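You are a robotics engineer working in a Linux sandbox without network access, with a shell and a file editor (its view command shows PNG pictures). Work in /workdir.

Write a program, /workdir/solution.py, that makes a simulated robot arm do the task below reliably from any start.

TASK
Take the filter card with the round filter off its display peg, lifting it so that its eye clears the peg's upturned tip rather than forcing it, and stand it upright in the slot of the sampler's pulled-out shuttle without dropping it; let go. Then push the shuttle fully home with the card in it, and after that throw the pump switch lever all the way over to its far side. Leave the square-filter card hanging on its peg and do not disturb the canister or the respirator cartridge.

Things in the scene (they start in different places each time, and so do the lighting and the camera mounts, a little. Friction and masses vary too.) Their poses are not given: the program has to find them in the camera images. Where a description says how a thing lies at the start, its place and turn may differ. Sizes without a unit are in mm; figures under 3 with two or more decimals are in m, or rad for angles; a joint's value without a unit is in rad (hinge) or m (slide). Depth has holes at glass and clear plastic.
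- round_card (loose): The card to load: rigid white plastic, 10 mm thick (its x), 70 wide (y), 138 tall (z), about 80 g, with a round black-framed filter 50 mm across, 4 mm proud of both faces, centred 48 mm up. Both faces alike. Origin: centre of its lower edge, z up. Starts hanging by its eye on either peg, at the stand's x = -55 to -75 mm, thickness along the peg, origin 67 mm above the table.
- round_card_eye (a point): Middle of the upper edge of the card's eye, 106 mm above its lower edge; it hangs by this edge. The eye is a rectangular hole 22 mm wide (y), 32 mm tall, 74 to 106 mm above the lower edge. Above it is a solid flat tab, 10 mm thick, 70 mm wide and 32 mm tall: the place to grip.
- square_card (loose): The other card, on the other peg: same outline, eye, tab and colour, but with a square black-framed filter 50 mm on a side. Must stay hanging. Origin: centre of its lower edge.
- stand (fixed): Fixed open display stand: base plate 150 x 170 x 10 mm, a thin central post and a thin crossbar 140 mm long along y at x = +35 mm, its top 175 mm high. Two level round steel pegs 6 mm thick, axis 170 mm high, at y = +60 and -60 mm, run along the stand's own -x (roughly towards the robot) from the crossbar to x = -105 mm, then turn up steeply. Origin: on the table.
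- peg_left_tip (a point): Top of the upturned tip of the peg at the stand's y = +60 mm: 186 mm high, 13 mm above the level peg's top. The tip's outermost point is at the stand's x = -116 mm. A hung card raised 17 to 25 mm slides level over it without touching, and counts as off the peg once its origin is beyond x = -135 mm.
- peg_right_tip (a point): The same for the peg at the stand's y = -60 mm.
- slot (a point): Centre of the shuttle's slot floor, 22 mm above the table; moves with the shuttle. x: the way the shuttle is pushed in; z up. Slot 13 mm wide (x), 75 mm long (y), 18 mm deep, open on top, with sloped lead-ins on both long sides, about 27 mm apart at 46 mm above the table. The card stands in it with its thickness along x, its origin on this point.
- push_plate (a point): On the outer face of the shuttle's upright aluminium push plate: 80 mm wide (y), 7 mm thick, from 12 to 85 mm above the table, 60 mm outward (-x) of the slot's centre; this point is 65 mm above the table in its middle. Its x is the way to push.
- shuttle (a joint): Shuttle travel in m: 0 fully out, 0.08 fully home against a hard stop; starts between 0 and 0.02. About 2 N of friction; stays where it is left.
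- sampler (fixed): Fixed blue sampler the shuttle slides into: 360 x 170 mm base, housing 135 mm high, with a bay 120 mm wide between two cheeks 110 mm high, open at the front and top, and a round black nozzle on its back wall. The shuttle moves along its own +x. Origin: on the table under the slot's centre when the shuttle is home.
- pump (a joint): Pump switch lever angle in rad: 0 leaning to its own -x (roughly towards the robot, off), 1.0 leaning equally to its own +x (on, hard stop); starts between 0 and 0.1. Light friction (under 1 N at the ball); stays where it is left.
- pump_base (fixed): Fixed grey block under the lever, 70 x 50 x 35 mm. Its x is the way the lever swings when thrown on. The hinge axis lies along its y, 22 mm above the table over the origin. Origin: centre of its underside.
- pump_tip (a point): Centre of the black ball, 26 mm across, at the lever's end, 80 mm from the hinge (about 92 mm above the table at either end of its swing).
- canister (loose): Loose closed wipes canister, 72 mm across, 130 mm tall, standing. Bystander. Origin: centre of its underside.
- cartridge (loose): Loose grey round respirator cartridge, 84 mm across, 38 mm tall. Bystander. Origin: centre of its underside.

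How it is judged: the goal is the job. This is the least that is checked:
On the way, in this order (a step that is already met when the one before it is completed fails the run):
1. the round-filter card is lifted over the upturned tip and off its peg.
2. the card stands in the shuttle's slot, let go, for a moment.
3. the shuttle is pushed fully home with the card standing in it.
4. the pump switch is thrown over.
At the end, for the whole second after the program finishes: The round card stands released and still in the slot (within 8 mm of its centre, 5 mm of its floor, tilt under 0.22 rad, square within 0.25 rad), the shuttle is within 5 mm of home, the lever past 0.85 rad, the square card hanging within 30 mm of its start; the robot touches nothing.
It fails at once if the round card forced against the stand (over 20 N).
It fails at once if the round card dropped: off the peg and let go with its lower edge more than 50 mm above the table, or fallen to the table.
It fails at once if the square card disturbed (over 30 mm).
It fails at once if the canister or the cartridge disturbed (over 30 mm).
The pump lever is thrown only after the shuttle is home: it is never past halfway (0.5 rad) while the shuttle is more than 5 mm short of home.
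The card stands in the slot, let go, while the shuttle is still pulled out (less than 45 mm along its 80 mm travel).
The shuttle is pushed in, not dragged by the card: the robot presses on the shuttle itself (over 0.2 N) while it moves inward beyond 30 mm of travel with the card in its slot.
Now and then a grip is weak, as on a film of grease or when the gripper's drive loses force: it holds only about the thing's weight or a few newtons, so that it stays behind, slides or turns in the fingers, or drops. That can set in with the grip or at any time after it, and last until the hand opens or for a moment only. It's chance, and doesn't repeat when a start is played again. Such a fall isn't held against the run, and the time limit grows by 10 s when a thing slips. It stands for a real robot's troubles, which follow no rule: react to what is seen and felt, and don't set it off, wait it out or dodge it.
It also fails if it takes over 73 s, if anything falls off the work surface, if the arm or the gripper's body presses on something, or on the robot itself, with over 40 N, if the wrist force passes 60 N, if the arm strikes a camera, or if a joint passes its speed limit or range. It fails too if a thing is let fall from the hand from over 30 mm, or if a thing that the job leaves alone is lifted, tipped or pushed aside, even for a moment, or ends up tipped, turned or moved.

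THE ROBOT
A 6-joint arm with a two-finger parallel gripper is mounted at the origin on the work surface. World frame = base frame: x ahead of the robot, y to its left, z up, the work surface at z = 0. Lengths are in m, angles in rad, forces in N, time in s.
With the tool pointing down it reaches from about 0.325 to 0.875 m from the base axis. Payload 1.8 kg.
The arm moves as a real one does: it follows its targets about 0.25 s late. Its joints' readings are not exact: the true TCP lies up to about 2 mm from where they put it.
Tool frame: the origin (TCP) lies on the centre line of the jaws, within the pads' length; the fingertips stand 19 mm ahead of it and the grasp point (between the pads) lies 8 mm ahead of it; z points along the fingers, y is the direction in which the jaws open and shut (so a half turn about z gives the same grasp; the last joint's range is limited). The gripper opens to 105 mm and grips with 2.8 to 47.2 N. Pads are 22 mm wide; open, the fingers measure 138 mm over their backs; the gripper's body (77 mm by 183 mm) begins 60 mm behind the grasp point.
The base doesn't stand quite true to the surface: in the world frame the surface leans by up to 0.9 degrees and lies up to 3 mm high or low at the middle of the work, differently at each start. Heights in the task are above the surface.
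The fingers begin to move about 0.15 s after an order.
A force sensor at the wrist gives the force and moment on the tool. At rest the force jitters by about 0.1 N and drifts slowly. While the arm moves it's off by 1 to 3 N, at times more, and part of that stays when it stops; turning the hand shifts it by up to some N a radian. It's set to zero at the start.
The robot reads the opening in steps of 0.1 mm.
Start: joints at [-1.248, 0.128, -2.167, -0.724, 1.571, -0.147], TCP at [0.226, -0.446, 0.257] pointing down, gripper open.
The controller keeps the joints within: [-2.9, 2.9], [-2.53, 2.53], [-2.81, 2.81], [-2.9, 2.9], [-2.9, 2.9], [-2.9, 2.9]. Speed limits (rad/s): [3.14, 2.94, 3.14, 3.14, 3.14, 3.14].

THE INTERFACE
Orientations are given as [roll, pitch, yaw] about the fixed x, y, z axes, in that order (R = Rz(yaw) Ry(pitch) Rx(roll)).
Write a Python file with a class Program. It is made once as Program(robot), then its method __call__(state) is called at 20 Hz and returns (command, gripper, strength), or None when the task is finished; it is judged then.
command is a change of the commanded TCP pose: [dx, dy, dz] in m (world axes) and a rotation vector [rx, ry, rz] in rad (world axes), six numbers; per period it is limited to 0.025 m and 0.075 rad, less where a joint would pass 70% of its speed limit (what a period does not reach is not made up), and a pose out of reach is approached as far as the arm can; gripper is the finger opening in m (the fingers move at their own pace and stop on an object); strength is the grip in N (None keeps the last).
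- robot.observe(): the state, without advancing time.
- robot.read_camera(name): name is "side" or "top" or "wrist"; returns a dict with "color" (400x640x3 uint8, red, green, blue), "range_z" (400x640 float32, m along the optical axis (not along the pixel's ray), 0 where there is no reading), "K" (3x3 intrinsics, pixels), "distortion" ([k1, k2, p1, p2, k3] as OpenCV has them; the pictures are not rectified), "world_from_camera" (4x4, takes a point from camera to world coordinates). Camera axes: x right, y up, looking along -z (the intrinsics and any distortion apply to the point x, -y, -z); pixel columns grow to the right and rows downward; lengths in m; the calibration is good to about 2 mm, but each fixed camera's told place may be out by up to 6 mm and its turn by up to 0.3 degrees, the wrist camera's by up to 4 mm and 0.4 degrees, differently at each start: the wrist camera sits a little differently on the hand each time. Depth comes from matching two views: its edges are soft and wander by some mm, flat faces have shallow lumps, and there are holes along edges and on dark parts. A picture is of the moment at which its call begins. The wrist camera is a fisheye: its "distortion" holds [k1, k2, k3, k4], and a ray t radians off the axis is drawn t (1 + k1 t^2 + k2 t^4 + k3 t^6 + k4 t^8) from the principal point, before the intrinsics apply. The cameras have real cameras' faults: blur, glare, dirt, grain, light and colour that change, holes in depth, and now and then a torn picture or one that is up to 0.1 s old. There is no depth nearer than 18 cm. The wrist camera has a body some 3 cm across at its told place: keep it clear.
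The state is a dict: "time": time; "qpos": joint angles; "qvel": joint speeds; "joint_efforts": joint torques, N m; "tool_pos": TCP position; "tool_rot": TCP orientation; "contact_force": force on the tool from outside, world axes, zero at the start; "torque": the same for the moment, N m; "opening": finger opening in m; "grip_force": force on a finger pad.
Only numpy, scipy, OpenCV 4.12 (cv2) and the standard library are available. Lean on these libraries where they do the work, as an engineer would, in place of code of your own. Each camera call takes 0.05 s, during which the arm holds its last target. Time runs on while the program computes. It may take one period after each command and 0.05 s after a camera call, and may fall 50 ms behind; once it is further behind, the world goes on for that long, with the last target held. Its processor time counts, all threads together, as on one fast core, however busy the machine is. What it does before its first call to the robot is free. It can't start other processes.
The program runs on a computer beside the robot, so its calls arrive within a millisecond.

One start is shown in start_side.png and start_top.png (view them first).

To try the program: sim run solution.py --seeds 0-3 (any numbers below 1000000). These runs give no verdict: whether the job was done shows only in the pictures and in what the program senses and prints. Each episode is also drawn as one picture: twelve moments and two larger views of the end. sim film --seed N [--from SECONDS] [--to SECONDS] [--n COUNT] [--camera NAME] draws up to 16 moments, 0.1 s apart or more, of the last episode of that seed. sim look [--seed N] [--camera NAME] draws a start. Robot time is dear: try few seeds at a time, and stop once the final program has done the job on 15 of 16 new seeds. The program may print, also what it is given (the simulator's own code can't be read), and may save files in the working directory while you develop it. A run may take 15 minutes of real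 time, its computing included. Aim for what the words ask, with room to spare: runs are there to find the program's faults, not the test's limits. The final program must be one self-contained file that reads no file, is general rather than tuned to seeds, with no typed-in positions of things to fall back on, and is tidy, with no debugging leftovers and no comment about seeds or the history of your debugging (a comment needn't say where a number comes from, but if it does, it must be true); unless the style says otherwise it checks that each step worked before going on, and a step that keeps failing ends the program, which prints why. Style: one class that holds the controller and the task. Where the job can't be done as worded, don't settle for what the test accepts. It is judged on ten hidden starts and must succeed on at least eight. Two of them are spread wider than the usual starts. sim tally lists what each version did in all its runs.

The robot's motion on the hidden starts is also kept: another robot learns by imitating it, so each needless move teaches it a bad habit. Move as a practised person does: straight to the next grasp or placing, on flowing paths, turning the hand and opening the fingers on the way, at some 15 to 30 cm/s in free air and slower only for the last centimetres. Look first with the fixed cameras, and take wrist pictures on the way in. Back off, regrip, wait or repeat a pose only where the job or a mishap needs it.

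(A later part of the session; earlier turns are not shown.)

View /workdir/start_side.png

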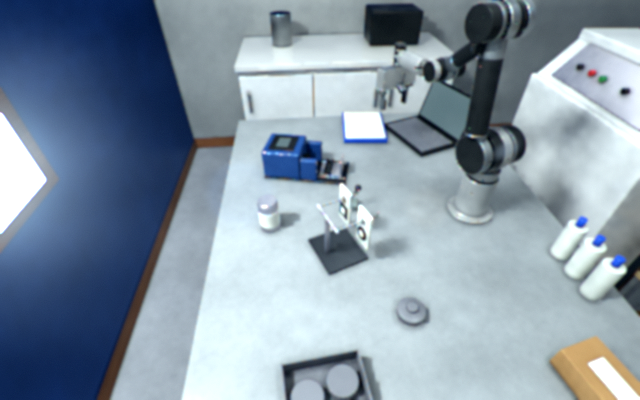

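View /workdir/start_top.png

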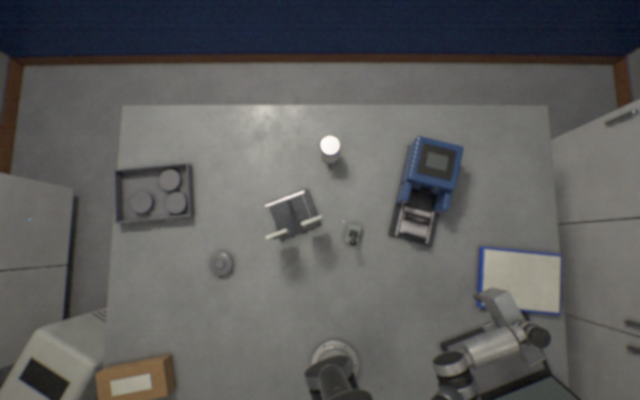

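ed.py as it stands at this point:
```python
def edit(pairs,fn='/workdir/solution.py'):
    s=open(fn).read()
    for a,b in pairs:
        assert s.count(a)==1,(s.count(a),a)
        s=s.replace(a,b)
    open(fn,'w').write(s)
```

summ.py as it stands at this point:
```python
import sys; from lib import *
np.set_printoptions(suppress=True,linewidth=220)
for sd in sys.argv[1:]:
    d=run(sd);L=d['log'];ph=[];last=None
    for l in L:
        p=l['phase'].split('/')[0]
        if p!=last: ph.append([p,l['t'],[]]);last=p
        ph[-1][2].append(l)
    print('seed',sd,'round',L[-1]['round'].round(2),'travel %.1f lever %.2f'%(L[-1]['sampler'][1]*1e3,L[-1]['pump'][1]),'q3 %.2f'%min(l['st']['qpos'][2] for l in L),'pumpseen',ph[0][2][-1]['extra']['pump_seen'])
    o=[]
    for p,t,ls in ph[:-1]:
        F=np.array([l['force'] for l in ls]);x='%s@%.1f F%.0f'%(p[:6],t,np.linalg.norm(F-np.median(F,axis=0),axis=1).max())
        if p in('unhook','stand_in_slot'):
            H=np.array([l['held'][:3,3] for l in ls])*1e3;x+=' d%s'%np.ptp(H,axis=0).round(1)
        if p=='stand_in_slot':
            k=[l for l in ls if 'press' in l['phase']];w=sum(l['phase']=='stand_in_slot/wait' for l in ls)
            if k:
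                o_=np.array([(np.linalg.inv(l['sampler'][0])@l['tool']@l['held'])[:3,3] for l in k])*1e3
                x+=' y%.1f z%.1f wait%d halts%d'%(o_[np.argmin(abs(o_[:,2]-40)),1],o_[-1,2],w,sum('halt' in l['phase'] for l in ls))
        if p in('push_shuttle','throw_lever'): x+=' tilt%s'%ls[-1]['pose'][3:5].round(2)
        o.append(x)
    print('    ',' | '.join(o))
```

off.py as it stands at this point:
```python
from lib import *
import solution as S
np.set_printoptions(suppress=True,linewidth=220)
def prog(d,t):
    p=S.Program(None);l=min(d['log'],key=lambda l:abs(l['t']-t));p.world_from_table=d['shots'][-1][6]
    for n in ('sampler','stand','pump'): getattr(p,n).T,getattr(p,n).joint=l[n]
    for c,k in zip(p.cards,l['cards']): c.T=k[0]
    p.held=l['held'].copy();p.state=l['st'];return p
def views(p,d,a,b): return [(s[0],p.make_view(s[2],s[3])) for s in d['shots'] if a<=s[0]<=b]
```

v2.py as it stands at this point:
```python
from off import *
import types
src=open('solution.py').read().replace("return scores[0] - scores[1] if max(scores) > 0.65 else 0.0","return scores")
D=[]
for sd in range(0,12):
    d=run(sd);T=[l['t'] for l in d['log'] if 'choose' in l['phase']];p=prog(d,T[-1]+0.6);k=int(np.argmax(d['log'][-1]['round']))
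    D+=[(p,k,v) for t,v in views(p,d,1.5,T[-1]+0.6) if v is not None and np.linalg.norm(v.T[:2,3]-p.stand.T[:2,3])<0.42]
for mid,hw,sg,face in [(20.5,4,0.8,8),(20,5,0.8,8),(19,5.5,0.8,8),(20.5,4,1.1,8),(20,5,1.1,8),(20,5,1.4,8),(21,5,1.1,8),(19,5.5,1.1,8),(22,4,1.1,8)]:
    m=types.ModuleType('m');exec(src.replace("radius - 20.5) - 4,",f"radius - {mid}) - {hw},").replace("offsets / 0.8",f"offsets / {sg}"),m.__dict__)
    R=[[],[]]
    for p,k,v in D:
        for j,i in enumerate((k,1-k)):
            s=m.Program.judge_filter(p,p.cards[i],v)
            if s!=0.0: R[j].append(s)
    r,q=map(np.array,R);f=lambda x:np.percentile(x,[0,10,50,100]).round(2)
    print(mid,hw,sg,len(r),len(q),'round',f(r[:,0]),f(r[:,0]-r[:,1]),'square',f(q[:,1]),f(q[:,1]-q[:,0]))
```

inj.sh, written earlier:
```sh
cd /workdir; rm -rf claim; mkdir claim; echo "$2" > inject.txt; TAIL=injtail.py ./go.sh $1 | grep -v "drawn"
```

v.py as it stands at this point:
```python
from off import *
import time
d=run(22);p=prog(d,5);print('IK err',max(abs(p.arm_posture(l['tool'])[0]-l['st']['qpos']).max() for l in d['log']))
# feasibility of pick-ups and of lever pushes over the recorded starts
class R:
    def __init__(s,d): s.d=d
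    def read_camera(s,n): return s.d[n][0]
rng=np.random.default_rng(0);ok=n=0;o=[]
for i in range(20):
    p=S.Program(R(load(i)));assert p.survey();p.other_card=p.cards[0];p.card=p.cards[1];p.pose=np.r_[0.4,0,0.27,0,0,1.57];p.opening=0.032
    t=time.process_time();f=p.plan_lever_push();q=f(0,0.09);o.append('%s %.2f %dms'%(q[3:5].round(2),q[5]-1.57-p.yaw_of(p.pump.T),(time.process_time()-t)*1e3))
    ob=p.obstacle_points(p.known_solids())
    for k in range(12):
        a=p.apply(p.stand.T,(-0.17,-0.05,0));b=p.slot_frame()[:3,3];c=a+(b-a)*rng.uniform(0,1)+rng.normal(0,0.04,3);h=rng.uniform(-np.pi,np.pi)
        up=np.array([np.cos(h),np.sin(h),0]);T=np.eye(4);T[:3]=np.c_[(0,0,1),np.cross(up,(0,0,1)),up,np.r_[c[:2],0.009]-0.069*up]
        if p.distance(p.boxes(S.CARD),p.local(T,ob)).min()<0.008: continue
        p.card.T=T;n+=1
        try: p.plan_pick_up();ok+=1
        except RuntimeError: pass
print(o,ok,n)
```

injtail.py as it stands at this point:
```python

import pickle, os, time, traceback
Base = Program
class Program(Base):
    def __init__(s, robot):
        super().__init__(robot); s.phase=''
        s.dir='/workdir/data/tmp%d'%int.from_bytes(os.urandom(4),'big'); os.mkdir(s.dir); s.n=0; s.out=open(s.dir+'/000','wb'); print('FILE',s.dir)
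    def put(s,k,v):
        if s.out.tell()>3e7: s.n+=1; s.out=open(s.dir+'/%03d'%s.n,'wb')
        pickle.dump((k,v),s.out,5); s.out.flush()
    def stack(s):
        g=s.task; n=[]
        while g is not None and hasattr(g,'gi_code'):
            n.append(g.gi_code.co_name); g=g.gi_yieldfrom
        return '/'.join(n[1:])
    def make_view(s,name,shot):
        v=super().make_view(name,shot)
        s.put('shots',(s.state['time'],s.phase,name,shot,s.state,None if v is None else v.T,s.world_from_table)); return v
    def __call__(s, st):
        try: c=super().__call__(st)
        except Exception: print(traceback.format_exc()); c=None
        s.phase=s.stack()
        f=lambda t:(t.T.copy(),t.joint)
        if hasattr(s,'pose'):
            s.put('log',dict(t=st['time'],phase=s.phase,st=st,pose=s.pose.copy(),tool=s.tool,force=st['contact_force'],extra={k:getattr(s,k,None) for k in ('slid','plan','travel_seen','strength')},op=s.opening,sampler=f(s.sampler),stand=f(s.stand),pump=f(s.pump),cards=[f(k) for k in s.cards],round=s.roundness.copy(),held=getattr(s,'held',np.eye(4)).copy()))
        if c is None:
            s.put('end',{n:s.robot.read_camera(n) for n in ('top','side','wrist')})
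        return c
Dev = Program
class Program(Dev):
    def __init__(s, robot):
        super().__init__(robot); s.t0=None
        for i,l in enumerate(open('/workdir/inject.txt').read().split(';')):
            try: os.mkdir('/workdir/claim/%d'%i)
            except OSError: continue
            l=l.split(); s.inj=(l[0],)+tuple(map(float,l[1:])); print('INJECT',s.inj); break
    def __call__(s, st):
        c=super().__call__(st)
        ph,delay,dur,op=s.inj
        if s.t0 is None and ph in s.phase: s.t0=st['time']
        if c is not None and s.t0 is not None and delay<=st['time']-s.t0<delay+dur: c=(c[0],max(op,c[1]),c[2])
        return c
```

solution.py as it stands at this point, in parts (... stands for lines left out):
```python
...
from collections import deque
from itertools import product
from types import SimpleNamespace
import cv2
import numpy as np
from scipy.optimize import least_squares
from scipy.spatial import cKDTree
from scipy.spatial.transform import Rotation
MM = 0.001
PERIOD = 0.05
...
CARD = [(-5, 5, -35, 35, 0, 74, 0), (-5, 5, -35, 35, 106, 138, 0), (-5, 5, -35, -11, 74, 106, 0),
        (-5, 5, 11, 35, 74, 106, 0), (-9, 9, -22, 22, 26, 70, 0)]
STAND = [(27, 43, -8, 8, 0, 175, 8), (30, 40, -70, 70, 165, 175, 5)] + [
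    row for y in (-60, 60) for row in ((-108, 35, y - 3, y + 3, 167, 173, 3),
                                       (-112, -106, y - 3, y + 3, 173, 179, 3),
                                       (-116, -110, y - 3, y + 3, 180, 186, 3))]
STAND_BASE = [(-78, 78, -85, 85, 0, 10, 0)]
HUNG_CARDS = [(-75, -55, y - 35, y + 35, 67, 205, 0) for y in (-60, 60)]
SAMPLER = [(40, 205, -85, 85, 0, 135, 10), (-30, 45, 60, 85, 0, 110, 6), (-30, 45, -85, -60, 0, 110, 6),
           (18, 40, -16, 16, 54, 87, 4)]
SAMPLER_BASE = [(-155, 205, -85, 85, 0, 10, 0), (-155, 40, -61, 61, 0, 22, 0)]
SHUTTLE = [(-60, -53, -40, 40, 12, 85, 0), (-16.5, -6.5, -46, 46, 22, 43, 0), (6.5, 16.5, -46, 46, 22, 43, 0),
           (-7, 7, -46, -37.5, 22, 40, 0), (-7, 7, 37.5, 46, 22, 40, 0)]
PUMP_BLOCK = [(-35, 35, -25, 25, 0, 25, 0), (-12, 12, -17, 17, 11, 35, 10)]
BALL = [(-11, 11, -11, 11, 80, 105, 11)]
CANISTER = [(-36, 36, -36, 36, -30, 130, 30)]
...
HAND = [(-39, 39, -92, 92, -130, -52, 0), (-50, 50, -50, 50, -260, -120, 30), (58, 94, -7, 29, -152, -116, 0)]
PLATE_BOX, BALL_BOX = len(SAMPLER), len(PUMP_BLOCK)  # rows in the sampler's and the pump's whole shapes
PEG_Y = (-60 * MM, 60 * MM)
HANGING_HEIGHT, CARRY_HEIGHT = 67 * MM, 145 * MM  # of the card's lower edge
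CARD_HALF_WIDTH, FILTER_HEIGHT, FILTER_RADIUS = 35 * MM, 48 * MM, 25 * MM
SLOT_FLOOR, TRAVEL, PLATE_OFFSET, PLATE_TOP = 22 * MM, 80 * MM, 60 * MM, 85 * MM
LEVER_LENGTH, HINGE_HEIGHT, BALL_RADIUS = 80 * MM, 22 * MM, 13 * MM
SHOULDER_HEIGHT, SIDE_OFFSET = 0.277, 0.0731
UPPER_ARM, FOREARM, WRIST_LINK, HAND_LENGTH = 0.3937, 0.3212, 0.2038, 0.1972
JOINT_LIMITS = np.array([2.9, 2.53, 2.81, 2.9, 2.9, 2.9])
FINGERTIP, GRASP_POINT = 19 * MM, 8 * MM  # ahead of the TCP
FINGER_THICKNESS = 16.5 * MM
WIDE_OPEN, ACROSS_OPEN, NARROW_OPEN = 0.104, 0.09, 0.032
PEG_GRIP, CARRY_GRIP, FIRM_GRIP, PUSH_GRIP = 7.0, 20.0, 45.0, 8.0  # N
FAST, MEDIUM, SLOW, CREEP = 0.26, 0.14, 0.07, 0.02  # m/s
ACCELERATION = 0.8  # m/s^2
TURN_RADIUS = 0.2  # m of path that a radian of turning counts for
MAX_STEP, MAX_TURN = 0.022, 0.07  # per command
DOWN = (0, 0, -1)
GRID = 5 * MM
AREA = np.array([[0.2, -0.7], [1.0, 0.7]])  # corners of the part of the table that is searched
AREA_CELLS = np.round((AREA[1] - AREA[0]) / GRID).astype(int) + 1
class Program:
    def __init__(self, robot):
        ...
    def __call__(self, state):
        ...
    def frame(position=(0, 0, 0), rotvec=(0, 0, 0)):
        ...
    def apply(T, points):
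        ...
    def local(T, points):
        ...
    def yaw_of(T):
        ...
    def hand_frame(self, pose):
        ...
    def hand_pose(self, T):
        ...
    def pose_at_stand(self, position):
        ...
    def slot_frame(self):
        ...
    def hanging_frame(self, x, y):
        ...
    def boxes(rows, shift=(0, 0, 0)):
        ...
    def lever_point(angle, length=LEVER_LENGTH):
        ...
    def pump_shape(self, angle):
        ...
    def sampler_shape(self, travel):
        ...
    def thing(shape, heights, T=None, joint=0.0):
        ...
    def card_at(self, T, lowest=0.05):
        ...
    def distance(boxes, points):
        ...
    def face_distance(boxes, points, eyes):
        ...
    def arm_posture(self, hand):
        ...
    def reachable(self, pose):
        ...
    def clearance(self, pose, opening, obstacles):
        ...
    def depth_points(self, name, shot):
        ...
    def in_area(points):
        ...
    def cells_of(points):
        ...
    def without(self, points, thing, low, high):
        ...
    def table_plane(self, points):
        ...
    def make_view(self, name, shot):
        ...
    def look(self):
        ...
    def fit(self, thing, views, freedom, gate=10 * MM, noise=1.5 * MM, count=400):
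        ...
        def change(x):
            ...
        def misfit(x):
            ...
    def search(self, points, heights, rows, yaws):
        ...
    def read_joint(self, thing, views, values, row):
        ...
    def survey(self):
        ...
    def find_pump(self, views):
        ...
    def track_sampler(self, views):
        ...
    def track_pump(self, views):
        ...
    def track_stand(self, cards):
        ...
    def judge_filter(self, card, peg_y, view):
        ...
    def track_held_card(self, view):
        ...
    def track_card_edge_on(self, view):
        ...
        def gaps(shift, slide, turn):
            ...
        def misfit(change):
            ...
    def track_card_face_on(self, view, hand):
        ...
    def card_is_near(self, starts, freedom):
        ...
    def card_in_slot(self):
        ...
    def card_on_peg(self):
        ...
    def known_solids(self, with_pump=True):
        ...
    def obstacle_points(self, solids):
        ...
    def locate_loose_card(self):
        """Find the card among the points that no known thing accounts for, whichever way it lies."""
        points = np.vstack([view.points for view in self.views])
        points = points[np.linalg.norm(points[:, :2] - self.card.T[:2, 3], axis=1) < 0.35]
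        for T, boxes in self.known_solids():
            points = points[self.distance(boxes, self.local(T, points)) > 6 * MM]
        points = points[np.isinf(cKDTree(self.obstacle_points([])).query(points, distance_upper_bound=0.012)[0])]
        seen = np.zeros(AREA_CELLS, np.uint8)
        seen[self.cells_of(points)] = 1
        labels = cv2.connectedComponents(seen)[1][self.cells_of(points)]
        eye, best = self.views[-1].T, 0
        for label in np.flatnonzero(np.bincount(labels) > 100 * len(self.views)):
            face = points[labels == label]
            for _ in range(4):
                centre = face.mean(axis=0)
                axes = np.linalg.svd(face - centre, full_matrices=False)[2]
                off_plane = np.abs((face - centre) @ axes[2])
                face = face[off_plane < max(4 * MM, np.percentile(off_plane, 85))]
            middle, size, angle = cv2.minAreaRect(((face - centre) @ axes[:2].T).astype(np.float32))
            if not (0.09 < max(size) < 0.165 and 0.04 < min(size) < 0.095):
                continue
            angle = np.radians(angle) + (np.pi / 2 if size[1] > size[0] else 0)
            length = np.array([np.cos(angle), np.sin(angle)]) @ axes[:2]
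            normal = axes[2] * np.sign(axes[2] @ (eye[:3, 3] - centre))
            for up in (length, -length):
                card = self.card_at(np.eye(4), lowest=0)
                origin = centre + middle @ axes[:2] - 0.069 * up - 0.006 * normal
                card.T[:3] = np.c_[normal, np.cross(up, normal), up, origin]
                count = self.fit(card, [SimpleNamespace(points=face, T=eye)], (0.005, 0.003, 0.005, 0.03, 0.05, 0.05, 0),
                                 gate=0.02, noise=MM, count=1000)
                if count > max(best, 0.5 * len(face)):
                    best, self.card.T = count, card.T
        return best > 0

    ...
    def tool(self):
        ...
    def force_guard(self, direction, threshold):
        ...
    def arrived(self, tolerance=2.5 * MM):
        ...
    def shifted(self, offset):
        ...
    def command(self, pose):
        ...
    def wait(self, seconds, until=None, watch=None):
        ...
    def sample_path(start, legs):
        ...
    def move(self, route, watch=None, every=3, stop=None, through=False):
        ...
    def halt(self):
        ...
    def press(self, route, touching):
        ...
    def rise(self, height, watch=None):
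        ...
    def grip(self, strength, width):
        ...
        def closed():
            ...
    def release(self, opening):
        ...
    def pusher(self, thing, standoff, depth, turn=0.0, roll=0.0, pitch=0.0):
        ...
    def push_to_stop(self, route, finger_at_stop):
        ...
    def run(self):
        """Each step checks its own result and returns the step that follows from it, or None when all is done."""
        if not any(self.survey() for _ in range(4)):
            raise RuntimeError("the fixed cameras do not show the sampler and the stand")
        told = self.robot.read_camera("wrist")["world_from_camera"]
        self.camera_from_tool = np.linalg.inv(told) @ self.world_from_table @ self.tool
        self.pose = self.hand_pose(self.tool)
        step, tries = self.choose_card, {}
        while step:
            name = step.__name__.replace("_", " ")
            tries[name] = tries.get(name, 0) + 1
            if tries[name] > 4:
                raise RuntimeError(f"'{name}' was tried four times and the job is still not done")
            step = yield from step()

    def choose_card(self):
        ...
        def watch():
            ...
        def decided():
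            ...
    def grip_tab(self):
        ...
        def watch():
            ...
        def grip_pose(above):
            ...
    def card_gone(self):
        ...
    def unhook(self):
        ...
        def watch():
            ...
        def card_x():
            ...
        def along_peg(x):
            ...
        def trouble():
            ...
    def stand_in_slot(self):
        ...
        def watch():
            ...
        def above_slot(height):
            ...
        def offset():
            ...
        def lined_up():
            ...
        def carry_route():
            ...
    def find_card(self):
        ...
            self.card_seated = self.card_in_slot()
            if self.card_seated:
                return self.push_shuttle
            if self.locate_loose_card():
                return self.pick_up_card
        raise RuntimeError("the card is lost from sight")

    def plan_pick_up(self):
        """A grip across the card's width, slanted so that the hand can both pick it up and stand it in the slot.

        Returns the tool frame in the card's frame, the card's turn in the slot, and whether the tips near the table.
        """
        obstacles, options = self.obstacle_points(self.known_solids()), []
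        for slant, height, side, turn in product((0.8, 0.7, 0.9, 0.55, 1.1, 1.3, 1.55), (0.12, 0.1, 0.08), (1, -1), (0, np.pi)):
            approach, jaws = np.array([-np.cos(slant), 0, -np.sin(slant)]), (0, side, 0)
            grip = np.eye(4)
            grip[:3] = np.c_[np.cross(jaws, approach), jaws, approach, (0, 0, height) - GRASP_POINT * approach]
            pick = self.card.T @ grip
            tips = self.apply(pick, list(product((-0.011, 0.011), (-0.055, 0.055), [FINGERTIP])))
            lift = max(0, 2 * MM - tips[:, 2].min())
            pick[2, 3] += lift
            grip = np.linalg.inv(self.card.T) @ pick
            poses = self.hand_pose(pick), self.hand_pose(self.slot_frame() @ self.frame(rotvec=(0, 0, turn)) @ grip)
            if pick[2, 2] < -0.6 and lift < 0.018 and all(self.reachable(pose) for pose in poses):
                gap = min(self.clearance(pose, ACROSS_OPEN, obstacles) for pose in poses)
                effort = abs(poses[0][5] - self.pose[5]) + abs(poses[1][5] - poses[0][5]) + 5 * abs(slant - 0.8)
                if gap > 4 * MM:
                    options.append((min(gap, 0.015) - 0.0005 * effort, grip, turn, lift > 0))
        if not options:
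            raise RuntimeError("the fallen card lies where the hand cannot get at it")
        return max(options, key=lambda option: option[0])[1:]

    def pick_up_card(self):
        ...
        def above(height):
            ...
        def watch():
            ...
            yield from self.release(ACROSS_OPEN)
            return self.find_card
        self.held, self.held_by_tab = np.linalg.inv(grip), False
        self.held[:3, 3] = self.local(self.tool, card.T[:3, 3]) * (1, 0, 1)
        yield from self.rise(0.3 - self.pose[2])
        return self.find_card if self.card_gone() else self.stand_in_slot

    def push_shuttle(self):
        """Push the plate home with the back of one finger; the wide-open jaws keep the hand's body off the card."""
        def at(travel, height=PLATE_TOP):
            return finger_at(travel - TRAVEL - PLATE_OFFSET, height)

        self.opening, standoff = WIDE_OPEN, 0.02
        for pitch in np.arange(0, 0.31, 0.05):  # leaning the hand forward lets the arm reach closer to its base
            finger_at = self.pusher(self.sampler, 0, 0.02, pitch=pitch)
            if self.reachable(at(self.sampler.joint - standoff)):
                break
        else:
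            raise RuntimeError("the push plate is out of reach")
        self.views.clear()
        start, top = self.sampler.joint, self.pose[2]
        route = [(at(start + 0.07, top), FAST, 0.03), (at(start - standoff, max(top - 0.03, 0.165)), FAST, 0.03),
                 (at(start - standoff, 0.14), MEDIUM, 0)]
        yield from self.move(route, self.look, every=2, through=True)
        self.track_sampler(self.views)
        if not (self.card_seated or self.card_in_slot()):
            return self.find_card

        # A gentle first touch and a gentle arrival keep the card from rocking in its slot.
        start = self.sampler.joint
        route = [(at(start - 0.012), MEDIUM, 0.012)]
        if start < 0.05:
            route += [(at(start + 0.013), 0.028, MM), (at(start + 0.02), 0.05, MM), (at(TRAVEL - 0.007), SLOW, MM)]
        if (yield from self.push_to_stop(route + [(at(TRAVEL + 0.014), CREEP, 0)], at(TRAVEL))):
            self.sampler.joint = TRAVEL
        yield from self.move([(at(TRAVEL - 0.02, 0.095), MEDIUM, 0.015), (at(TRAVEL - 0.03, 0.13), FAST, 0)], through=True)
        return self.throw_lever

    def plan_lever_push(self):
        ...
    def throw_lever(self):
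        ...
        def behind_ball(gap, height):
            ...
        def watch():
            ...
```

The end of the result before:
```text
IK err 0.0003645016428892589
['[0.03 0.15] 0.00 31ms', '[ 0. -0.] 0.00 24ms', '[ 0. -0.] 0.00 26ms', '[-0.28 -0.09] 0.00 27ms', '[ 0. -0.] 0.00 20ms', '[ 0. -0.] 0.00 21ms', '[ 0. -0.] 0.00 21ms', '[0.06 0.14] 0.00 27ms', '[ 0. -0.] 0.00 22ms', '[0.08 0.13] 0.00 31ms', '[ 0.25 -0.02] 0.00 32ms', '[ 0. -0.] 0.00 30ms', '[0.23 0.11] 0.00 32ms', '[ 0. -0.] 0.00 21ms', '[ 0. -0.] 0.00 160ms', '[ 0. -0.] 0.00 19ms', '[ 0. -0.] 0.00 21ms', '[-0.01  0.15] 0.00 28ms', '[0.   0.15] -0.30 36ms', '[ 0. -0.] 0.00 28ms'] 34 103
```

```bash
cd /workdir; python3 - <<'E'
s=open('solution.py').read()
a=s.index("    def plan_pick_up(");b=s.index("    def push_shuttle(")
s=s[:a]+'''    def clear_of_table(self, hand):
        """The hand pose for a tool frame, raised if need be so that the fingertips are just off the table."""
        tips = self.apply(hand, list(product((-0.011, 0.011), (-0.055, 0.055), [FINGERTIP])))
        return self.hand_pose(hand) + (0, 0, max(0, 2 * MM - tips[:, 2].min()), 0, 0, 0)

    def grips_across(self, card, slants, heights, obstacles, gap):
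        """Usable grips across a lying card's width, as tool frames in the card's frame, in the order given."""
        for slant, height, side in product(slants, heights, (1, -1)):
            approach, jaws = np.array([-np.cos(slant), 0, -np.sin(slant)]), (0, side, 0)
            grip = np.eye(4)
            grip[:3] = np.c_[np.cross(jaws, approach), jaws, approach, (0, 0, height) - GRASP_POINT * approach]
            pose = self.clear_of_table(card @ grip)
            if np.linalg.norm(pose[3:5]) < 0.93 and self.usable(pose, obstacles, gap):
                yield np.linalg.inv(card) @ self.hand_frame(pose)

    def usable(self, pose, obstacles, gap):
        return self.reachable(pose) and self.clearance(pose, ACROSS_OPEN, obstacles) > gap

    def plan_slot_grip(self, card, obstacles, slants=(0.8, 0.65, 0.9, 1.2, 1.55), heights=(0.12, 0.1), gap=7 * MM):
        """A grip slanted so that the hand can also stand the card in the slot, with the card's turn there; or None."""
        for grip, turn in product(self.grips_across(card, slants, heights, obstacles, gap), (0, np.pi)):
            if self.usable(self.hand_pose(self.slot_frame() @ self.frame(rotvec=(0, 0, turn)) @ grip), obstacles, 7 * MM):
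                return grip, turn
        return None

    def plan_relay(self, obstacles):
        """Any grip on the card, and a hand pose that lays it where there is room for a slanted grip."""
        grips = list(self.grips_across(self.card.T, (0, 0.3, -0.3, 0.6, -0.6), (0.07, 0.095, 0.04, 0.12, 0.015), obstacles, 6 * MM))
        spots = [self.frame(rotvec=(0, 0, bearing)) @ self.frame((reach, 0, 0.012), (0, 0, heading))
                 @ self.frame((-0.069, 0, 0), (0, np.pi / 2, 0))
                 for reach, bearing, heading in product((0.37, 0.42), np.arange(-0.6, 0.81, 0.14), (0, 0.6, -0.6, 1.2, -1.2))]
        for spot in sorted(spots, key=lambda spot: np.linalg.norm(spot[:2, 3] - self.card.T[:2, 3])) * bool(grips):
            if self.distance(self.boxes(CARD), self.local(spot, obstacles)).min() < 0.025:
                continue
            if self.plan_slot_grip(spot, obstacles, [0.8], [0.12], 0.018):
                for grip in grips[:6]:
                    pose = self.clear_of_table(spot @ grip)
                    if self.usable(pose, obstacles, 0.012):
                        return grip, pose + (0, 0, 3 * MM, 0, 0, 0)
        raise RuntimeError("the fallen card lies where the hand cannot get at it")

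    def pick_up_card(self):
        """Take a fallen card by its long edges: to the slot if the hand has room for that, or else to a better spot."""
        obstacles = self.obstacle_points(self.known_solids())
        plan, relay = self.plan_slot_grip(self.card.T, obstacles), None
        if plan:
            grip, self.placing_turn = plan
        else:
            grip, relay = self.plan_relay(obstacles)
        card = self.card_at(self.card.T, lowest=0)

        def above(height):
            return self.hand_pose(card.T @ grip) + (0, 0, height, 0, 0, 0)

        def watch():
            if self.look():
                self.fit(card, self.views, (0, 0.002, 0.002, 0.02, 0, 0, 0), noise=MM)

        self.opening, top = ACROSS_OPEN, 0.27 - above(0)[2]
        yield from self.move(lambda: [(above(top), FAST, 0.04), (above(0.08), FAST, MM), (above(0.02), MEDIUM, 0)], watch)
        yield from self.wait(0.8, lambda: self.arrived(4 * MM))
        on_table = self.clear_of_table(self.hand_frame(above(-3 * MM)))[2] > above(-2 * MM)[2]
        route = [(above(0.007), 0.03, MM), (above(-0.005 * on_table), 0.008, 0)]
        if (yield from self.press(route, self.force_guard(DOWN, 4))):
            yield self.command(self.shifted((0, 0, 1.5 * MM)))
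        if not (yield from self.grip(FIRM_GRIP, 2 * CARD_HALF_WIDTH)):
            yield from self.release(ACROSS_OPEN)
            return self.find_card
        self.held, self.held_by_tab = np.linalg.inv(grip), False
        self.held[:3, 3] = self.local(self.tool, card.T[:3, 3]) * (1, 0, 1)
        yield from self.rise((0.3 if plan else 0.25) - self.pose[2])
        if plan or self.card_gone():
            return self.find_card if self.card_gone() else self.stand_in_slot

        route = [(np.r_[relay[:2], 0.25, relay[3:]], FAST, 0.04), (relay + (0, 0, 0.025, 0, 0, 0), MEDIUM, 0)]
        if not (yield from self.move(route, stop=self.card_gone)):
            yield from self.wait(0.3)
            yield from self.press([(relay, 0.025, 0)], self.force_guard(DOWN, 4))
            yield from self.release(ACROSS_OPEN)
        self.card.T = self.tool @ self.held
        return self.find_card

'''+s[b:]
s=s.replace('''            if tries[name] > 4:
                raise RuntimeError(f"'{name}' was tried four times and the job is still not done")''','''            if tries[name] > 5:
                raise RuntimeError(f"'{name}' was tried five times and the job is still not done")''')
open('solution.py','w').write(s)
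s=open('v.py').read()
s=s.replace("""        try: p.plan_pick_up();ok+=1
        except RuntimeError: pass""","""        t=time.process_time()
        if p.plan_slot_grip(T,ob): ok+=1
        else:
            try: p.plan_relay(ob);r2+=1
            except RuntimeError: ng+=not list(p.grips_across(T,(0,.3,-.3,.6,-.6),(.07,.095,.04,.12,.015),ob,.006))
        tm=max(tm,time.process_time()-t)""").replace("ok=n=0","ok=n=r2=ng=tm=0").replace("print(o,ok,n)","print(ok,r2,'nogrip',ng,n,tm)")
open('v.py','w').write(s)
E
OMP_NUM_THREADS=1 python3 v.py
```

```text
IK err 0.0003645016428892589
28 0 nogrip 3 103 0.7620336969999997
```

```bash
cd /workdir; python3 - <<'E'
from ed import edit
edit([("""        spots = [self.frame(rotvec=(0, 0, bearing)) @ self.frame((reach, 0, 0.012), (0, 0, heading))
                 @ self.frame((-0.069, 0, 0), (0, np.pi / 2, 0))
""","""        lying = np.array([[0, 0, 1, -0.069], [0, -1, 0, 0], [1, 0, 0, 0.009], [0, 0, 0, 1]])
        spots = [self.frame(rotvec=(0, 0, bearing)) @ self.frame((reach, 0, 0), (0, 0, heading)) @ lying
"""),
("""                    pose = self.clear_of_table(spot @ grip)
                    if self.usable(pose, obstacles, 0.012):
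                        return grip, pose + (0, 0, 3 * MM, 0, 0, 0)""","""                    pose = self.clear_of_table(spot @ grip) + (0, 0, 3 * MM, 0, 0, 0)
                    if self.usable(pose, obstacles, 0.012):
                        return grip, pose""")])
E
OMP_NUM_THREADS=1 python3 v.py; ./inj.sh 20,24,25,26 "stand_in_slot 1.5 0.5 0.013;stand_in_slot 0.3 0.5 0.013;stand_in_slot 1.1 0.5 0.013;stand_in_slot 1.5 0.5 0.013"; python3 summ.py 20 24 25 26; sim tally | tail -2
```

```text
IK err 0.0003645016428892589
28 72 nogrip 3 103 0.2519912059999996
seed 20: ran (59.38 s, 0.47 s of it while the program computed)
  : {'wrist_N': 22.74, 'joint_speed': 0.43}
    INJECT ('stand_in_slot', 1.5, 0.5, 0.013)
seed 24: ran (16.05 s, 0.3 s of it while the program computed)
  : {'wrist_N': 5.55, 'joint_speed': 0.31}
    INJECT ('stand_in_slot', 1.5, 0.5, 0.013)
    Stopped at 14.6 s: the card is lost from sight
seed 25: ran (54.93 s, 0.78 s of it while the program computed)
  : {'wrist_N': 37.72, 'joint_speed': 0.54}
    INJECT ('stand_in_slot', 1.1, 0.5, 0.013)
seed 26: ran (51.36 s, 0.41 s of it while the program computed)
  : {'wrist_N': 33.87, 'joint_speed': 0.51}
    INJECT ('stand_in_slot', 0.3, 0.5, 0.013)
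    Stopped at 49.9 s: the card does not go into the slot
4 run
version 12, dev.py: 4 runs, on seeds 20,24-26; peak wrist force 38 N, highest fall 112 mm, largest shift of a thing to be left alone 0 mm
The program as it stands hasn't run.
Traceback (most recent call last):
  File "/workdir/summ.py", line 9, in <module>
    print('seed',sd,'round',L[-1]['round'].round(2),'travel %.1f lever %.2f'%(L[-1]['sampler'][1]*1e3,L[-1]['pump'][1]),'q3 %.2f'%min(l['st']['qpos'][2] for l in L),'pumpseen',ph[0][2][-1]['extra']['pump_seen'])
                                                                                                                                                                                ~~~~~~~~~~~~~~~~~~~~~^^^^^^^^^^^^^
KeyError: 'pump_seen'
```

```bash
cd /workdir; sed -i "s/for k in ('slid','plan','travel_seen','strength')/for k in ('strength','pump_seen')/" injtail.py; sed -i "s/\['pump_seen'\]/.get('pump_seen')/" summ.py; python3 summ.py 20 24 25 26; ls -t pics | head -4
cat > v2.py <<'E'
from off import *
ims=[]
for sd in (24,26):
    d=run(sd);e=d['end'][0];ims.append(np.hstack([e['wrist']['color'][:300,100:540],cv2.resize(e['top']['color'][100:300,200:500],(450,300)),cmap(cloud(e['wrist'],True)[...,2],0,0.2,e['wrist']['range_z']>0)[:300,100:540]]))
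save('a.png',np.vstack(ims))
for sd in (20,25,26):
  d=run(sd);print(sd);L=d['log']
  for a,l in zip(L,L[1:]):
    if l['phase'].startswith('stand_in') and l['t']>12 and l['phase']!=a['phase'] and ('halt' in l['phase'] or 'release' in l['phase']):
        C=np.linalg.inv(l['sampler'][0])@l['tool']@l['held'];print(' %.1f'%l['t'],l['phase'][14:],(C[:3,3]*1e3).round(1),round(l['sampler'][1]*1e3-80,1),C[:2,2].round(2),(l['held'][:3,3]*1e3).round(1),l['force'].round(0),l['pose'][3:].round(2))
E
python3 v2.py
```

View /workdir/pics/a.png

```text
seed 20 round [-0.39  0.29] travel 80.2 lever 1.00 q3 -2.69 pumpseen None
     choose@0.0 F5 | grip_t@3.1 F3 | unhook@5.7 F7 d[0.7 1.  0.7] | stand_@7.2 F2 d[0.5 0.5 0.3] y186.2 z147.2 wait0 halts1 | find_c@9.6 F3 | pick_u@11.1 F23 | find_c@23.6 F2 | pick_u@26.7 F15 | stand_@33.4 F19 d[4.1 2.7 3.8] y-0.9 z22.1 wait4 halts2 | push_s@43.5 F20 tilt[0.   0.05] | throw_@53.0 F23 tilt[0. 0.]
seed 24 round [ 0.31 -0.29] travel 6.8 lever 0.07 q3 -2.41 pumpseen None
     choose@0.0 F3 | grip_t@2.6 F2 | unhook@5.0 F6 d[1.1 2.6 1.1] | stand_@6.7 F2 d[1.2 2.9 1. ] y1.3 z114.8 wait0 halts1 | find_c@9.0 F2
seed 25 round [ 0.39 -0.22] travel 80.3 lever 1.00 q3 -2.72 pumpseen None
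     choose@0.0 F3 | grip_t@3.6 F2 | unhook@5.7 F9 d[1.5 1.6 0.6] | stand_@7.1 F3 d[0.5 0.5 2.9] y165.5 z144.4 wait0 halts1 | find_c@9.0 F3 | pick_u@10.8 F35 | find_c@23.0 F2 | pick_u@27.8 F31 | stand_@36.4 F3 d[2.9 1.7 3.3] y0.1 z19.7 wait0 halts0 | push_s@42.0 F19 tilt[0. 0.] | throw_@48.1 F22 tilt[0. 0.]
seed 26 round [-0.36  0.38] travel 17.4 lever 0.07 q3 -2.57 pumpseen None
     choose@0.0 F3 | grip_t@2.5 F2 | unhook@5.3 F3 d[1.8 0.9 3.8] | stand_@6.9 F2 d[ 1.6  0.5 39.3] y385.6 z103.6 wait0 halts1 | find_c@8.1 F2 | pick_u@9.7 F34 | find_c@24.9 F2 | pick_u@28.0 F29 | stand_@34.5 F15 d[6.6 1.7 6.1] y10.1 z46.0 wait71 halts5
film_47_26.png
film_47_25.png
film_47_24.png
film_47_20.png
20
 39.9 press/halt [-79.9  -0.9  39.6] -80.0 [ 0. -0.] [-77.6  -1.3  97.3] [ 5. -4.  4.] [ 0.01  0.77 -3.15]
 42.4 press/halt [-79.9   1.3  22.1] -79.9 [ 0. -0.] [-80.   -1.2  95.2] [ 5. -4.  1.] [ 0.02  0.77 -3.17]
 42.4 release/wait [-79.2   0.7  21.9] -79.8 [0. 0.] [-80.1  -1.3  95.1] [ 5. -2. 14.] [ 0.02  0.77 -3.17]
25
 40.9 release/wait [-65.1   0.8  20.5] -64.2 [ 0.01 -0.01] [-81.6  -1.5  97.5] [0. 0. 1.] [-0.09 -0.76 -0.12]
26
 39.7 press/halt [-69.3   4.1  46.6] -62.6 [0.02 0.05] [-81.9   0.2  96.6] [1. 0. 7.] [-0.11 -0.76 -0.15]
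 42.3 press/halt [-70.4   2.1  46.1] -62.3 [0.02 0.05] [-82.8   0.1  95.6] [ 0.  0. 13.] [-0.11 -0.76 -0.15]
 44.8 press/halt [-70.7   7.6  46.4] -62.8 [0.06 0.05] [-83.8  -0.5  93.5] [-0.  1. 11.] [-0.11 -0.78 -0.15]
 47.3 press/halt [-69.9  -1.4  46.5] -62.2 [0.02 0.05] [-84.6  -0.6  92.6] [0. 1. 8.] [-0.12 -0.81 -0.14]
 49.8 press/halt [-69.3  10.1  46. ] -61.5 [0.02 0.05] [-84.8  -0.7  92.4] [-0.  1. 12.] [-0.12 -0.81 -0.14]
```

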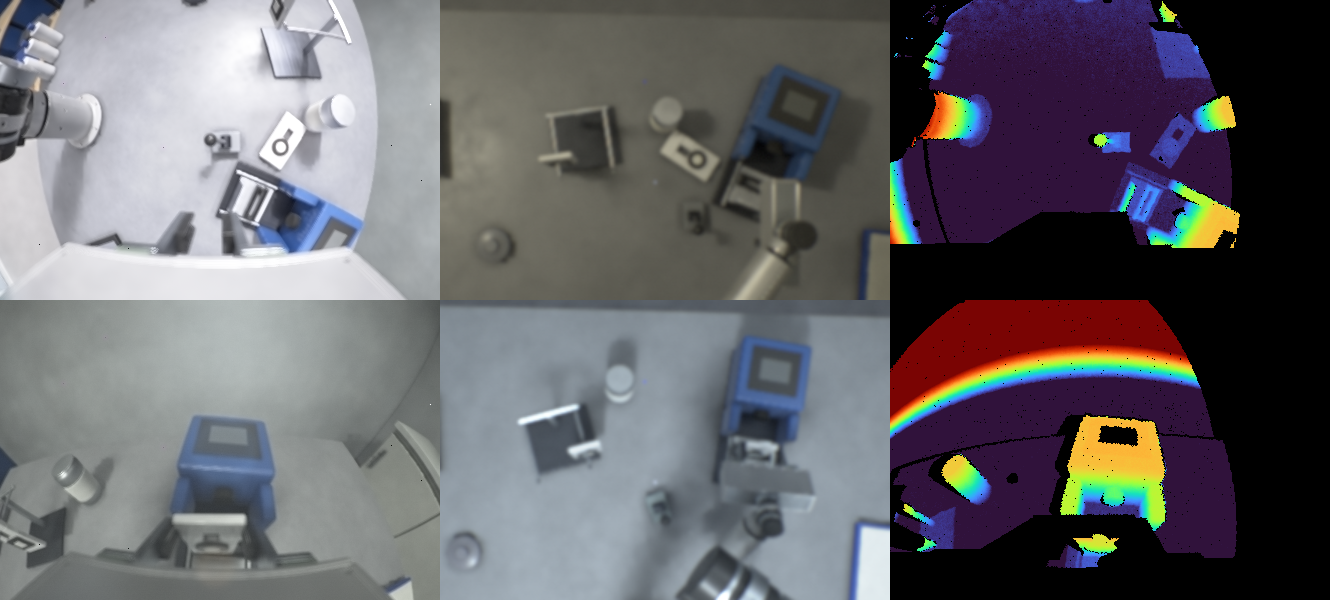

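```bash
cd /workdir; cat > v2.py <<'E'
from off import *
d=run(26);p=prog(d,9)
for l in d['log'][::10]:
    if 8<l['t']<38: print('%.1f'%l['t'],l['phase'][:22],l['pose'].round(2),((p.hand_pose(l['tool'])-l['pose'])*1e3).round(0),l['st']['qpos'].round(2))
d=run(24);p=prog(d,11);p.fixed_views=[v for t,v in views(p,d,0,0)][:2];V=views(p,d,9,15);print([round(t,1) for t,v in V]);p.views.extend(v for t,v in V[:3]);p.card=p.cards[0];p.other_card=p.cards[1];print(p.card.T[:3,3])
import re
src=open('solution.py').read().replace("            if not (0.09 <","            print(len(face),centre,size)\n            if not (0.09 <").replace("                if count > max(best","                print(count)\n                if count > max(best")
import types;m=types.ModuleType('m');exec(src,m.__dict__);print(m.Program.locate_loose_card(p))
E
python3 v2.py
```

```text
8.5 find_card/move [ 0.42  0.11  0.28 -0.    0.    1.69] [ 54.   6.   6.  -0.   6. 118.] [ 0.09  0.05 -2.16 -0.64  1.57 -1.72]
9.0 find_card/wait [0.37 0.1  0.27 0.   0.   1.57] [19.  6.  5. -3. -2. 55.] [ 0.08 -0.17 -2.39 -0.65  1.57 -1.55]
9.5 find_card/wait [0.37 0.1  0.27 0.   0.   1.57] [ 1. -0.  1.  2.  0.  1.] [ 0.07 -0.22 -2.45 -0.65  1.57 -1.51]
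10.4 pick_up_card/move [ 0.37  0.1   0.27 -0.    0.    1.08] [ -7.  -4.   1.   2.  -0. 280.] [ 0.06 -0.22 -2.45 -0.65  1.57 -1.3 ]
11.0 pick_up_card/move [ 0.38  0.11  0.27 -0.    0.    0.42] [ -9.  -7.  -2.   2.   7. 304.] [ 0.07 -0.19 -2.43 -0.66  1.57 -0.65]
11.7 pick_up_card/move [ 0.39  0.11  0.27 -0.    0.   -0.25] [ -9.  -8.  -1.   2.   6. 320.] [ 0.08 -0.15 -2.41 -0.67  1.57  0.01]
12.4 pick_up_card/move [ 0.4   0.12  0.26 -0.    0.   -0.91] [ -9.  -8.   1.   2.   7. 286.] [ 0.1  -0.11 -2.38 -0.69  1.57  0.72]
13.0 pick_up_card/move [ 0.41  0.12  0.25 -0.    0.   -1.58] [-10.  -8.   6.   1.   8. 307.] [ 0.11 -0.07 -2.37 -0.72  1.57  1.38]
13.7 pick_up_card/move [ 0.42  0.13  0.14 -0.    0.   -1.81] [ 2. -4. 78.  3. -7. 16.] [ 0.12  0.1  -2.42 -0.94  1.57  1.91]
14.4 pick_up_card/move [ 0.42  0.13  0.04 -0.    0.   -1.81] [  3.  -3.  36.   3.  -3. -10.] [ 0.12  0.64 -2.52 -1.58  1.57  1.94]
14.9 pick_up_card/press/mov [ 0.42  0.13  0.04 -0.    0.   -1.81] [-1. -2.  4. -1.  3. -5.] [ 0.12  0.78 -2.51 -1.71  1.57  1.94]
15.4 pick_up_card/press/mov [ 0.42  0.13  0.03 -0.    0.   -1.81] [-0. -0.  7. -2.  1. -1.] [ 0.13  0.82 -2.51 -1.75  1.57  1.94]
15.9 pick_up_card/press/mov [ 0.42  0.13  0.02 -0.    0.   -1.81] [ 0. -0.  3. -2.  0. -1.] [ 0.13  0.85 -2.5  -1.78  1.57  1.94]
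16.4 pick_up_card/press/mov [ 0.42  0.13  0.02 -0.    0.   -1.81] [ 0. -0.  3. -2.  1.  0.] [ 0.13  0.87 -2.5  -1.79  1.57  1.94]
16.9 pick_up_card [ 0.42  0.13  0.02 -0.    0.   -1.81] [ 0. -0. -2. -2. -1. -0.] [ 0.13  0.89 -2.5  -1.8   1.57  1.94]
17.4 pick_up_card/rise/move [ 0.42  0.13  0.04 -0.    0.   -1.81] [ -0.  -0. -21.  -2.   2.   1.] [ 0.13  0.88 -2.49 -1.8   1.57  1.93]
17.9 pick_up_card/rise/move [ 0.42  0.13  0.17 -0.    0.   -1.81] [  4.   0. -74.  -2.  -1.   1.] [ 0.13  0.57 -2.51 -1.5   1.57  1.93]
18.4 pick_up_card/rise/move [ 0.42  0.13  0.25 -0.    0.   -1.81] [  1.  -0. -37.  -2.  -2.   1.] [ 0.13  0.11 -2.41 -0.95  1.57  1.93]
18.9 pick_up_card/move [ 0.41  0.13  0.25 -0.    0.   -1.47] [   4.   -8.   -1.   -3.    3. -278.] [ 0.13  0.   -2.35 -0.77  1.57  1.87]
19.4 pick_up_card/move [ 0.4   0.15  0.25 -0.    0.   -0.82] [   9.  -10.    3.   -2.   -6. -378.] [ 0.16 -0.01 -2.35 -0.77  1.57  1.36]
19.9 pick_up_card/move [ 0.39  0.17  0.25 -0.    0.   -0.17] [   9.  -10.    3.   -2.   -5. -380.] [ 0.2  -0.02 -2.36 -0.77  1.57  0.75]
20.4 pick_up_card/move [ 0.38  0.18  0.25 -0.    0.    0.48] [   9.  -10.    3.   -2.   -3. -380.] [ 0.24 -0.03 -2.37 -0.77  1.57  0.14]
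20.9 pick_up_card/move [ 0.37  0.2   0.24 -0.    0.    1.13] [   8.  -10.    6.   -3.   -1. -380.] [ 0.28 -0.04 -2.38 -0.77  1.57 -0.47]
21.4 pick_up_card/move [ 0.37  0.21  0.23 -0.    0.    1.62] [   7.   -7.   17.    1.   -9. -246.] [ 0.32 -0.02 -2.4  -0.82  1.57 -1.05]
21.9 pick_up_card/move [ 0.36  0.21  0.16 -0.    0.    1.72] [  5.  -1.  47.   2. -12. -23.] [ 0.34  0.08 -2.46 -0.99  1.57 -1.35]
22.4 pick_up_card/move [ 0.36  0.21  0.09 -0.    0.    1.72] [  5.  -0.  46.   1. -10.  -1.] [ 0.34  0.36 -2.55 -1.34  1.57 -1.37]
22.9 pick_up_card/wait [ 0.36  0.21  0.05 -0.    0.    1.72] [ 5. -0. 21. -0. -6. -1.] [ 0.34  0.68 -2.57 -1.68  1.57 -1.37]
23.4 pick_up_card/press/mov [ 0.36  0.21  0.04 -0.    0.    1.72] [ 2. -0.  9.  3. -5. -1.] [ 0.34  0.77 -2.57 -1.77  1.57 -1.37]
23.9 pick_up_card/press/mov [ 0.36  0.21  0.03 -0.    0.    1.72] [-2. -1.  7.  1.  4.  1.] [ 0.35  0.82 -2.57 -1.81  1.57 -1.37]
24.4 pick_up_card/press/wai [ 0.36  0.21  0.02 -0.    0.    1.72] [-1. -0.  2.  2.  2.  1.] [ 0.35  0.88 -2.56 -1.86  1.57 -1.37]
24.9 pick_up_card/release/w [ 0.36  0.21  0.02 -0.    0.    1.72] [ 0. -0.  1.  2. -0.  1.] [ 0.35  0.88 -2.55 -1.86  1.57 -1.37]
25.4 find_card/rise/move [ 0.36  0.21  0.11 -0.    0.    1.72] [  2.   1. -65.   2.   1.   1.] [ 0.35  0.81 -2.56 -1.79  1.57 -1.37]
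25.9 find_card/rise/move [ 0.36  0.21  0.23 -0.    0.    1.72] [  2.   0. -70.   2.   2.   1.] [ 0.35  0.27 -2.53 -1.22  1.57 -1.37]
26.4 find_card/move [ 0.36  0.2   0.27 -0.    0.    1.71] [  5.  12. -11.   4.  -4.  13.] [ 0.35 -0.05 -2.39 -0.77  1.57 -1.37]
26.9 find_card/move [ 0.33  0.09  0.27 -0.    0.    1.6 ] [21. 59.  2.  4. -6. 66.] [ 0.22 -0.21 -2.44 -0.67  1.57 -1.44]
27.4 find_card/wait [0.32 0.07 0.27 0.   0.   1.57] [  5.   7.   4.   3. -10.   7.] [ 0.01 -0.38 -2.53 -0.59  1.57 -1.56]
28.0 pick_up_card/move [ 0.32  0.08  0.27 -0.03 -0.    1.58] [-1. -8.  1. 35.  4. -5.] [-0.01 -0.39 -2.54 -0.58  1.57 -1.58]
28.8 pick_up_card/move [ 0.35  0.22  0.27 -0.59 -0.08  1.67] [-13. -73.  -0. 260.  55. -59.] [ 0.38 -0.2  -2.4  -0.53  1.25 -1.22]
29.4 pick_up_card/move [ 0.36  0.27  0.15 -0.79 -0.12  1.72] [  2.  -9.  75.  14.  22. -14.] [ 0.72  0.23 -2.02 -0.17  0.95 -0.82]
30.1 pick_up_card/move [ 0.36  0.27  0.05 -0.79 -0.11  1.71] [ 3. -5. 44. -1.  9. -5.] [ 0.73  0.54 -2.14 -0.58  0.94 -0.8 ]
30.6 pick_up_card/press/mov [ 0.36  0.27  0.04 -0.79 -0.11  1.71] [ 1. -1.  4.  1.  2. -1.] [ 0.74  0.66 -2.15 -0.73  0.94 -0.8 ]
31.1 pick_up_card/press/mov [ 0.36  0.27  0.03 -0.79 -0.11  1.71] [ 0. -1.  7.  2. -0.  0.] [ 0.74  0.69 -2.15 -0.76  0.94 -0.8 ]
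31.6 pick_up_card/press/mov [ 0.36  0.27  0.02 -0.79 -0.11  1.71] [ 0. -1.  3.  2. -0.  0.] [ 0.74  0.72 -2.15 -0.78  0.94 -0.8 ]
32.1 pick_up_card/press/mov [ 0.36  0.27  0.02 -0.79 -0.11  1.71] [-0. -1.  3.  1.  0.  1.] [ 0.74  0.73 -2.15 -0.79  0.94 -0.8 ]
32.6 pick_up_card/press/hal [ 0.36  0.27  0.02 -0.79 -0.11  1.71] [0. 0. 0. 1. 0. 1.] [ 0.74  0.74 -2.15 -0.8   0.94 -0.8 ]
33.1 pick_up_card/rise/move [ 0.36  0.27  0.03 -0.79 -0.11  1.71] [ -0.  -0. -14.   1.   0.   1.] [ 0.74  0.74 -2.15 -0.8   0.94 -0.8 ]
33.6 pick_up_card/rise/move [ 0.36  0.27  0.15 -0.79 -0.11  1.71] [ -2.  -2. -78.  -4.   5.   3.] [ 0.74  0.57 -2.15 -0.62  0.94 -0.8 ]
34.1 pick_up_card/rise/move [ 0.36  0.27  0.27 -0.79 -0.11  1.71] [ -1.  -1. -68.  -2.   3.   2.] [ 0.74  0.27 -2.03 -0.21  0.94 -0.8 ]
34.6 stand_in_slot/move [ 0.36  0.25  0.3  -0.76 -0.14  1.65] [ -9.  18. -10. -22.  23.  65.] [ 0.74  0.14 -1.88  0.07  0.94 -0.8 ]
35.3 stand_in_slot/move [ 0.42  0.1   0.29 -0.58 -0.31  1.15] [-26.  71.   6. -72.  78. 239.] [ 0.53  0.   -2.22 -0.49  0.89 -0.8 ]
36.0 stand_in_slot/move [ 0.48 -0.03  0.28 -0.41 -0.48  0.66] [-29.  80.  10. -85.  90. 276.] [ 0.17  0.15 -2.5  -1.41  1.02 -0.87]
36.6 stand_in_slot/move [ 0.55 -0.17  0.28 -0.24 -0.64  0.18] [-35.  82.   5. -82. 111. 303.] [-0.24  0.42 -2.48 -1.93  1.39 -0.78]
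37.3 stand_in_slot/move [ 0.59 -0.27  0.24 -0.12 -0.76 -0.15] [-16.  41.  37. -28.  48. 173.] [-0.57  0.62 -2.22 -1.96  1.81 -0.5 ]
38.0 stand_in_slot/move [ 0.59 -0.26  0.18 -0.12 -0.76 -0.15] [-2. 12. 24. 13. 24. 81.] [-0.62  0.85 -2.13 -2.09  1.89 -0.43]
[10.8, 10.9, 11.1, 12.4, 12.5, 12.6, 14.3, 14.4, 14.6]
[ 0.52216048 -0.24886842  0.12905178]
2460 [ 0.59357403 -0.09864912  0.01811412] (0.17885372042655945, 0.09871945530176163)
False
```

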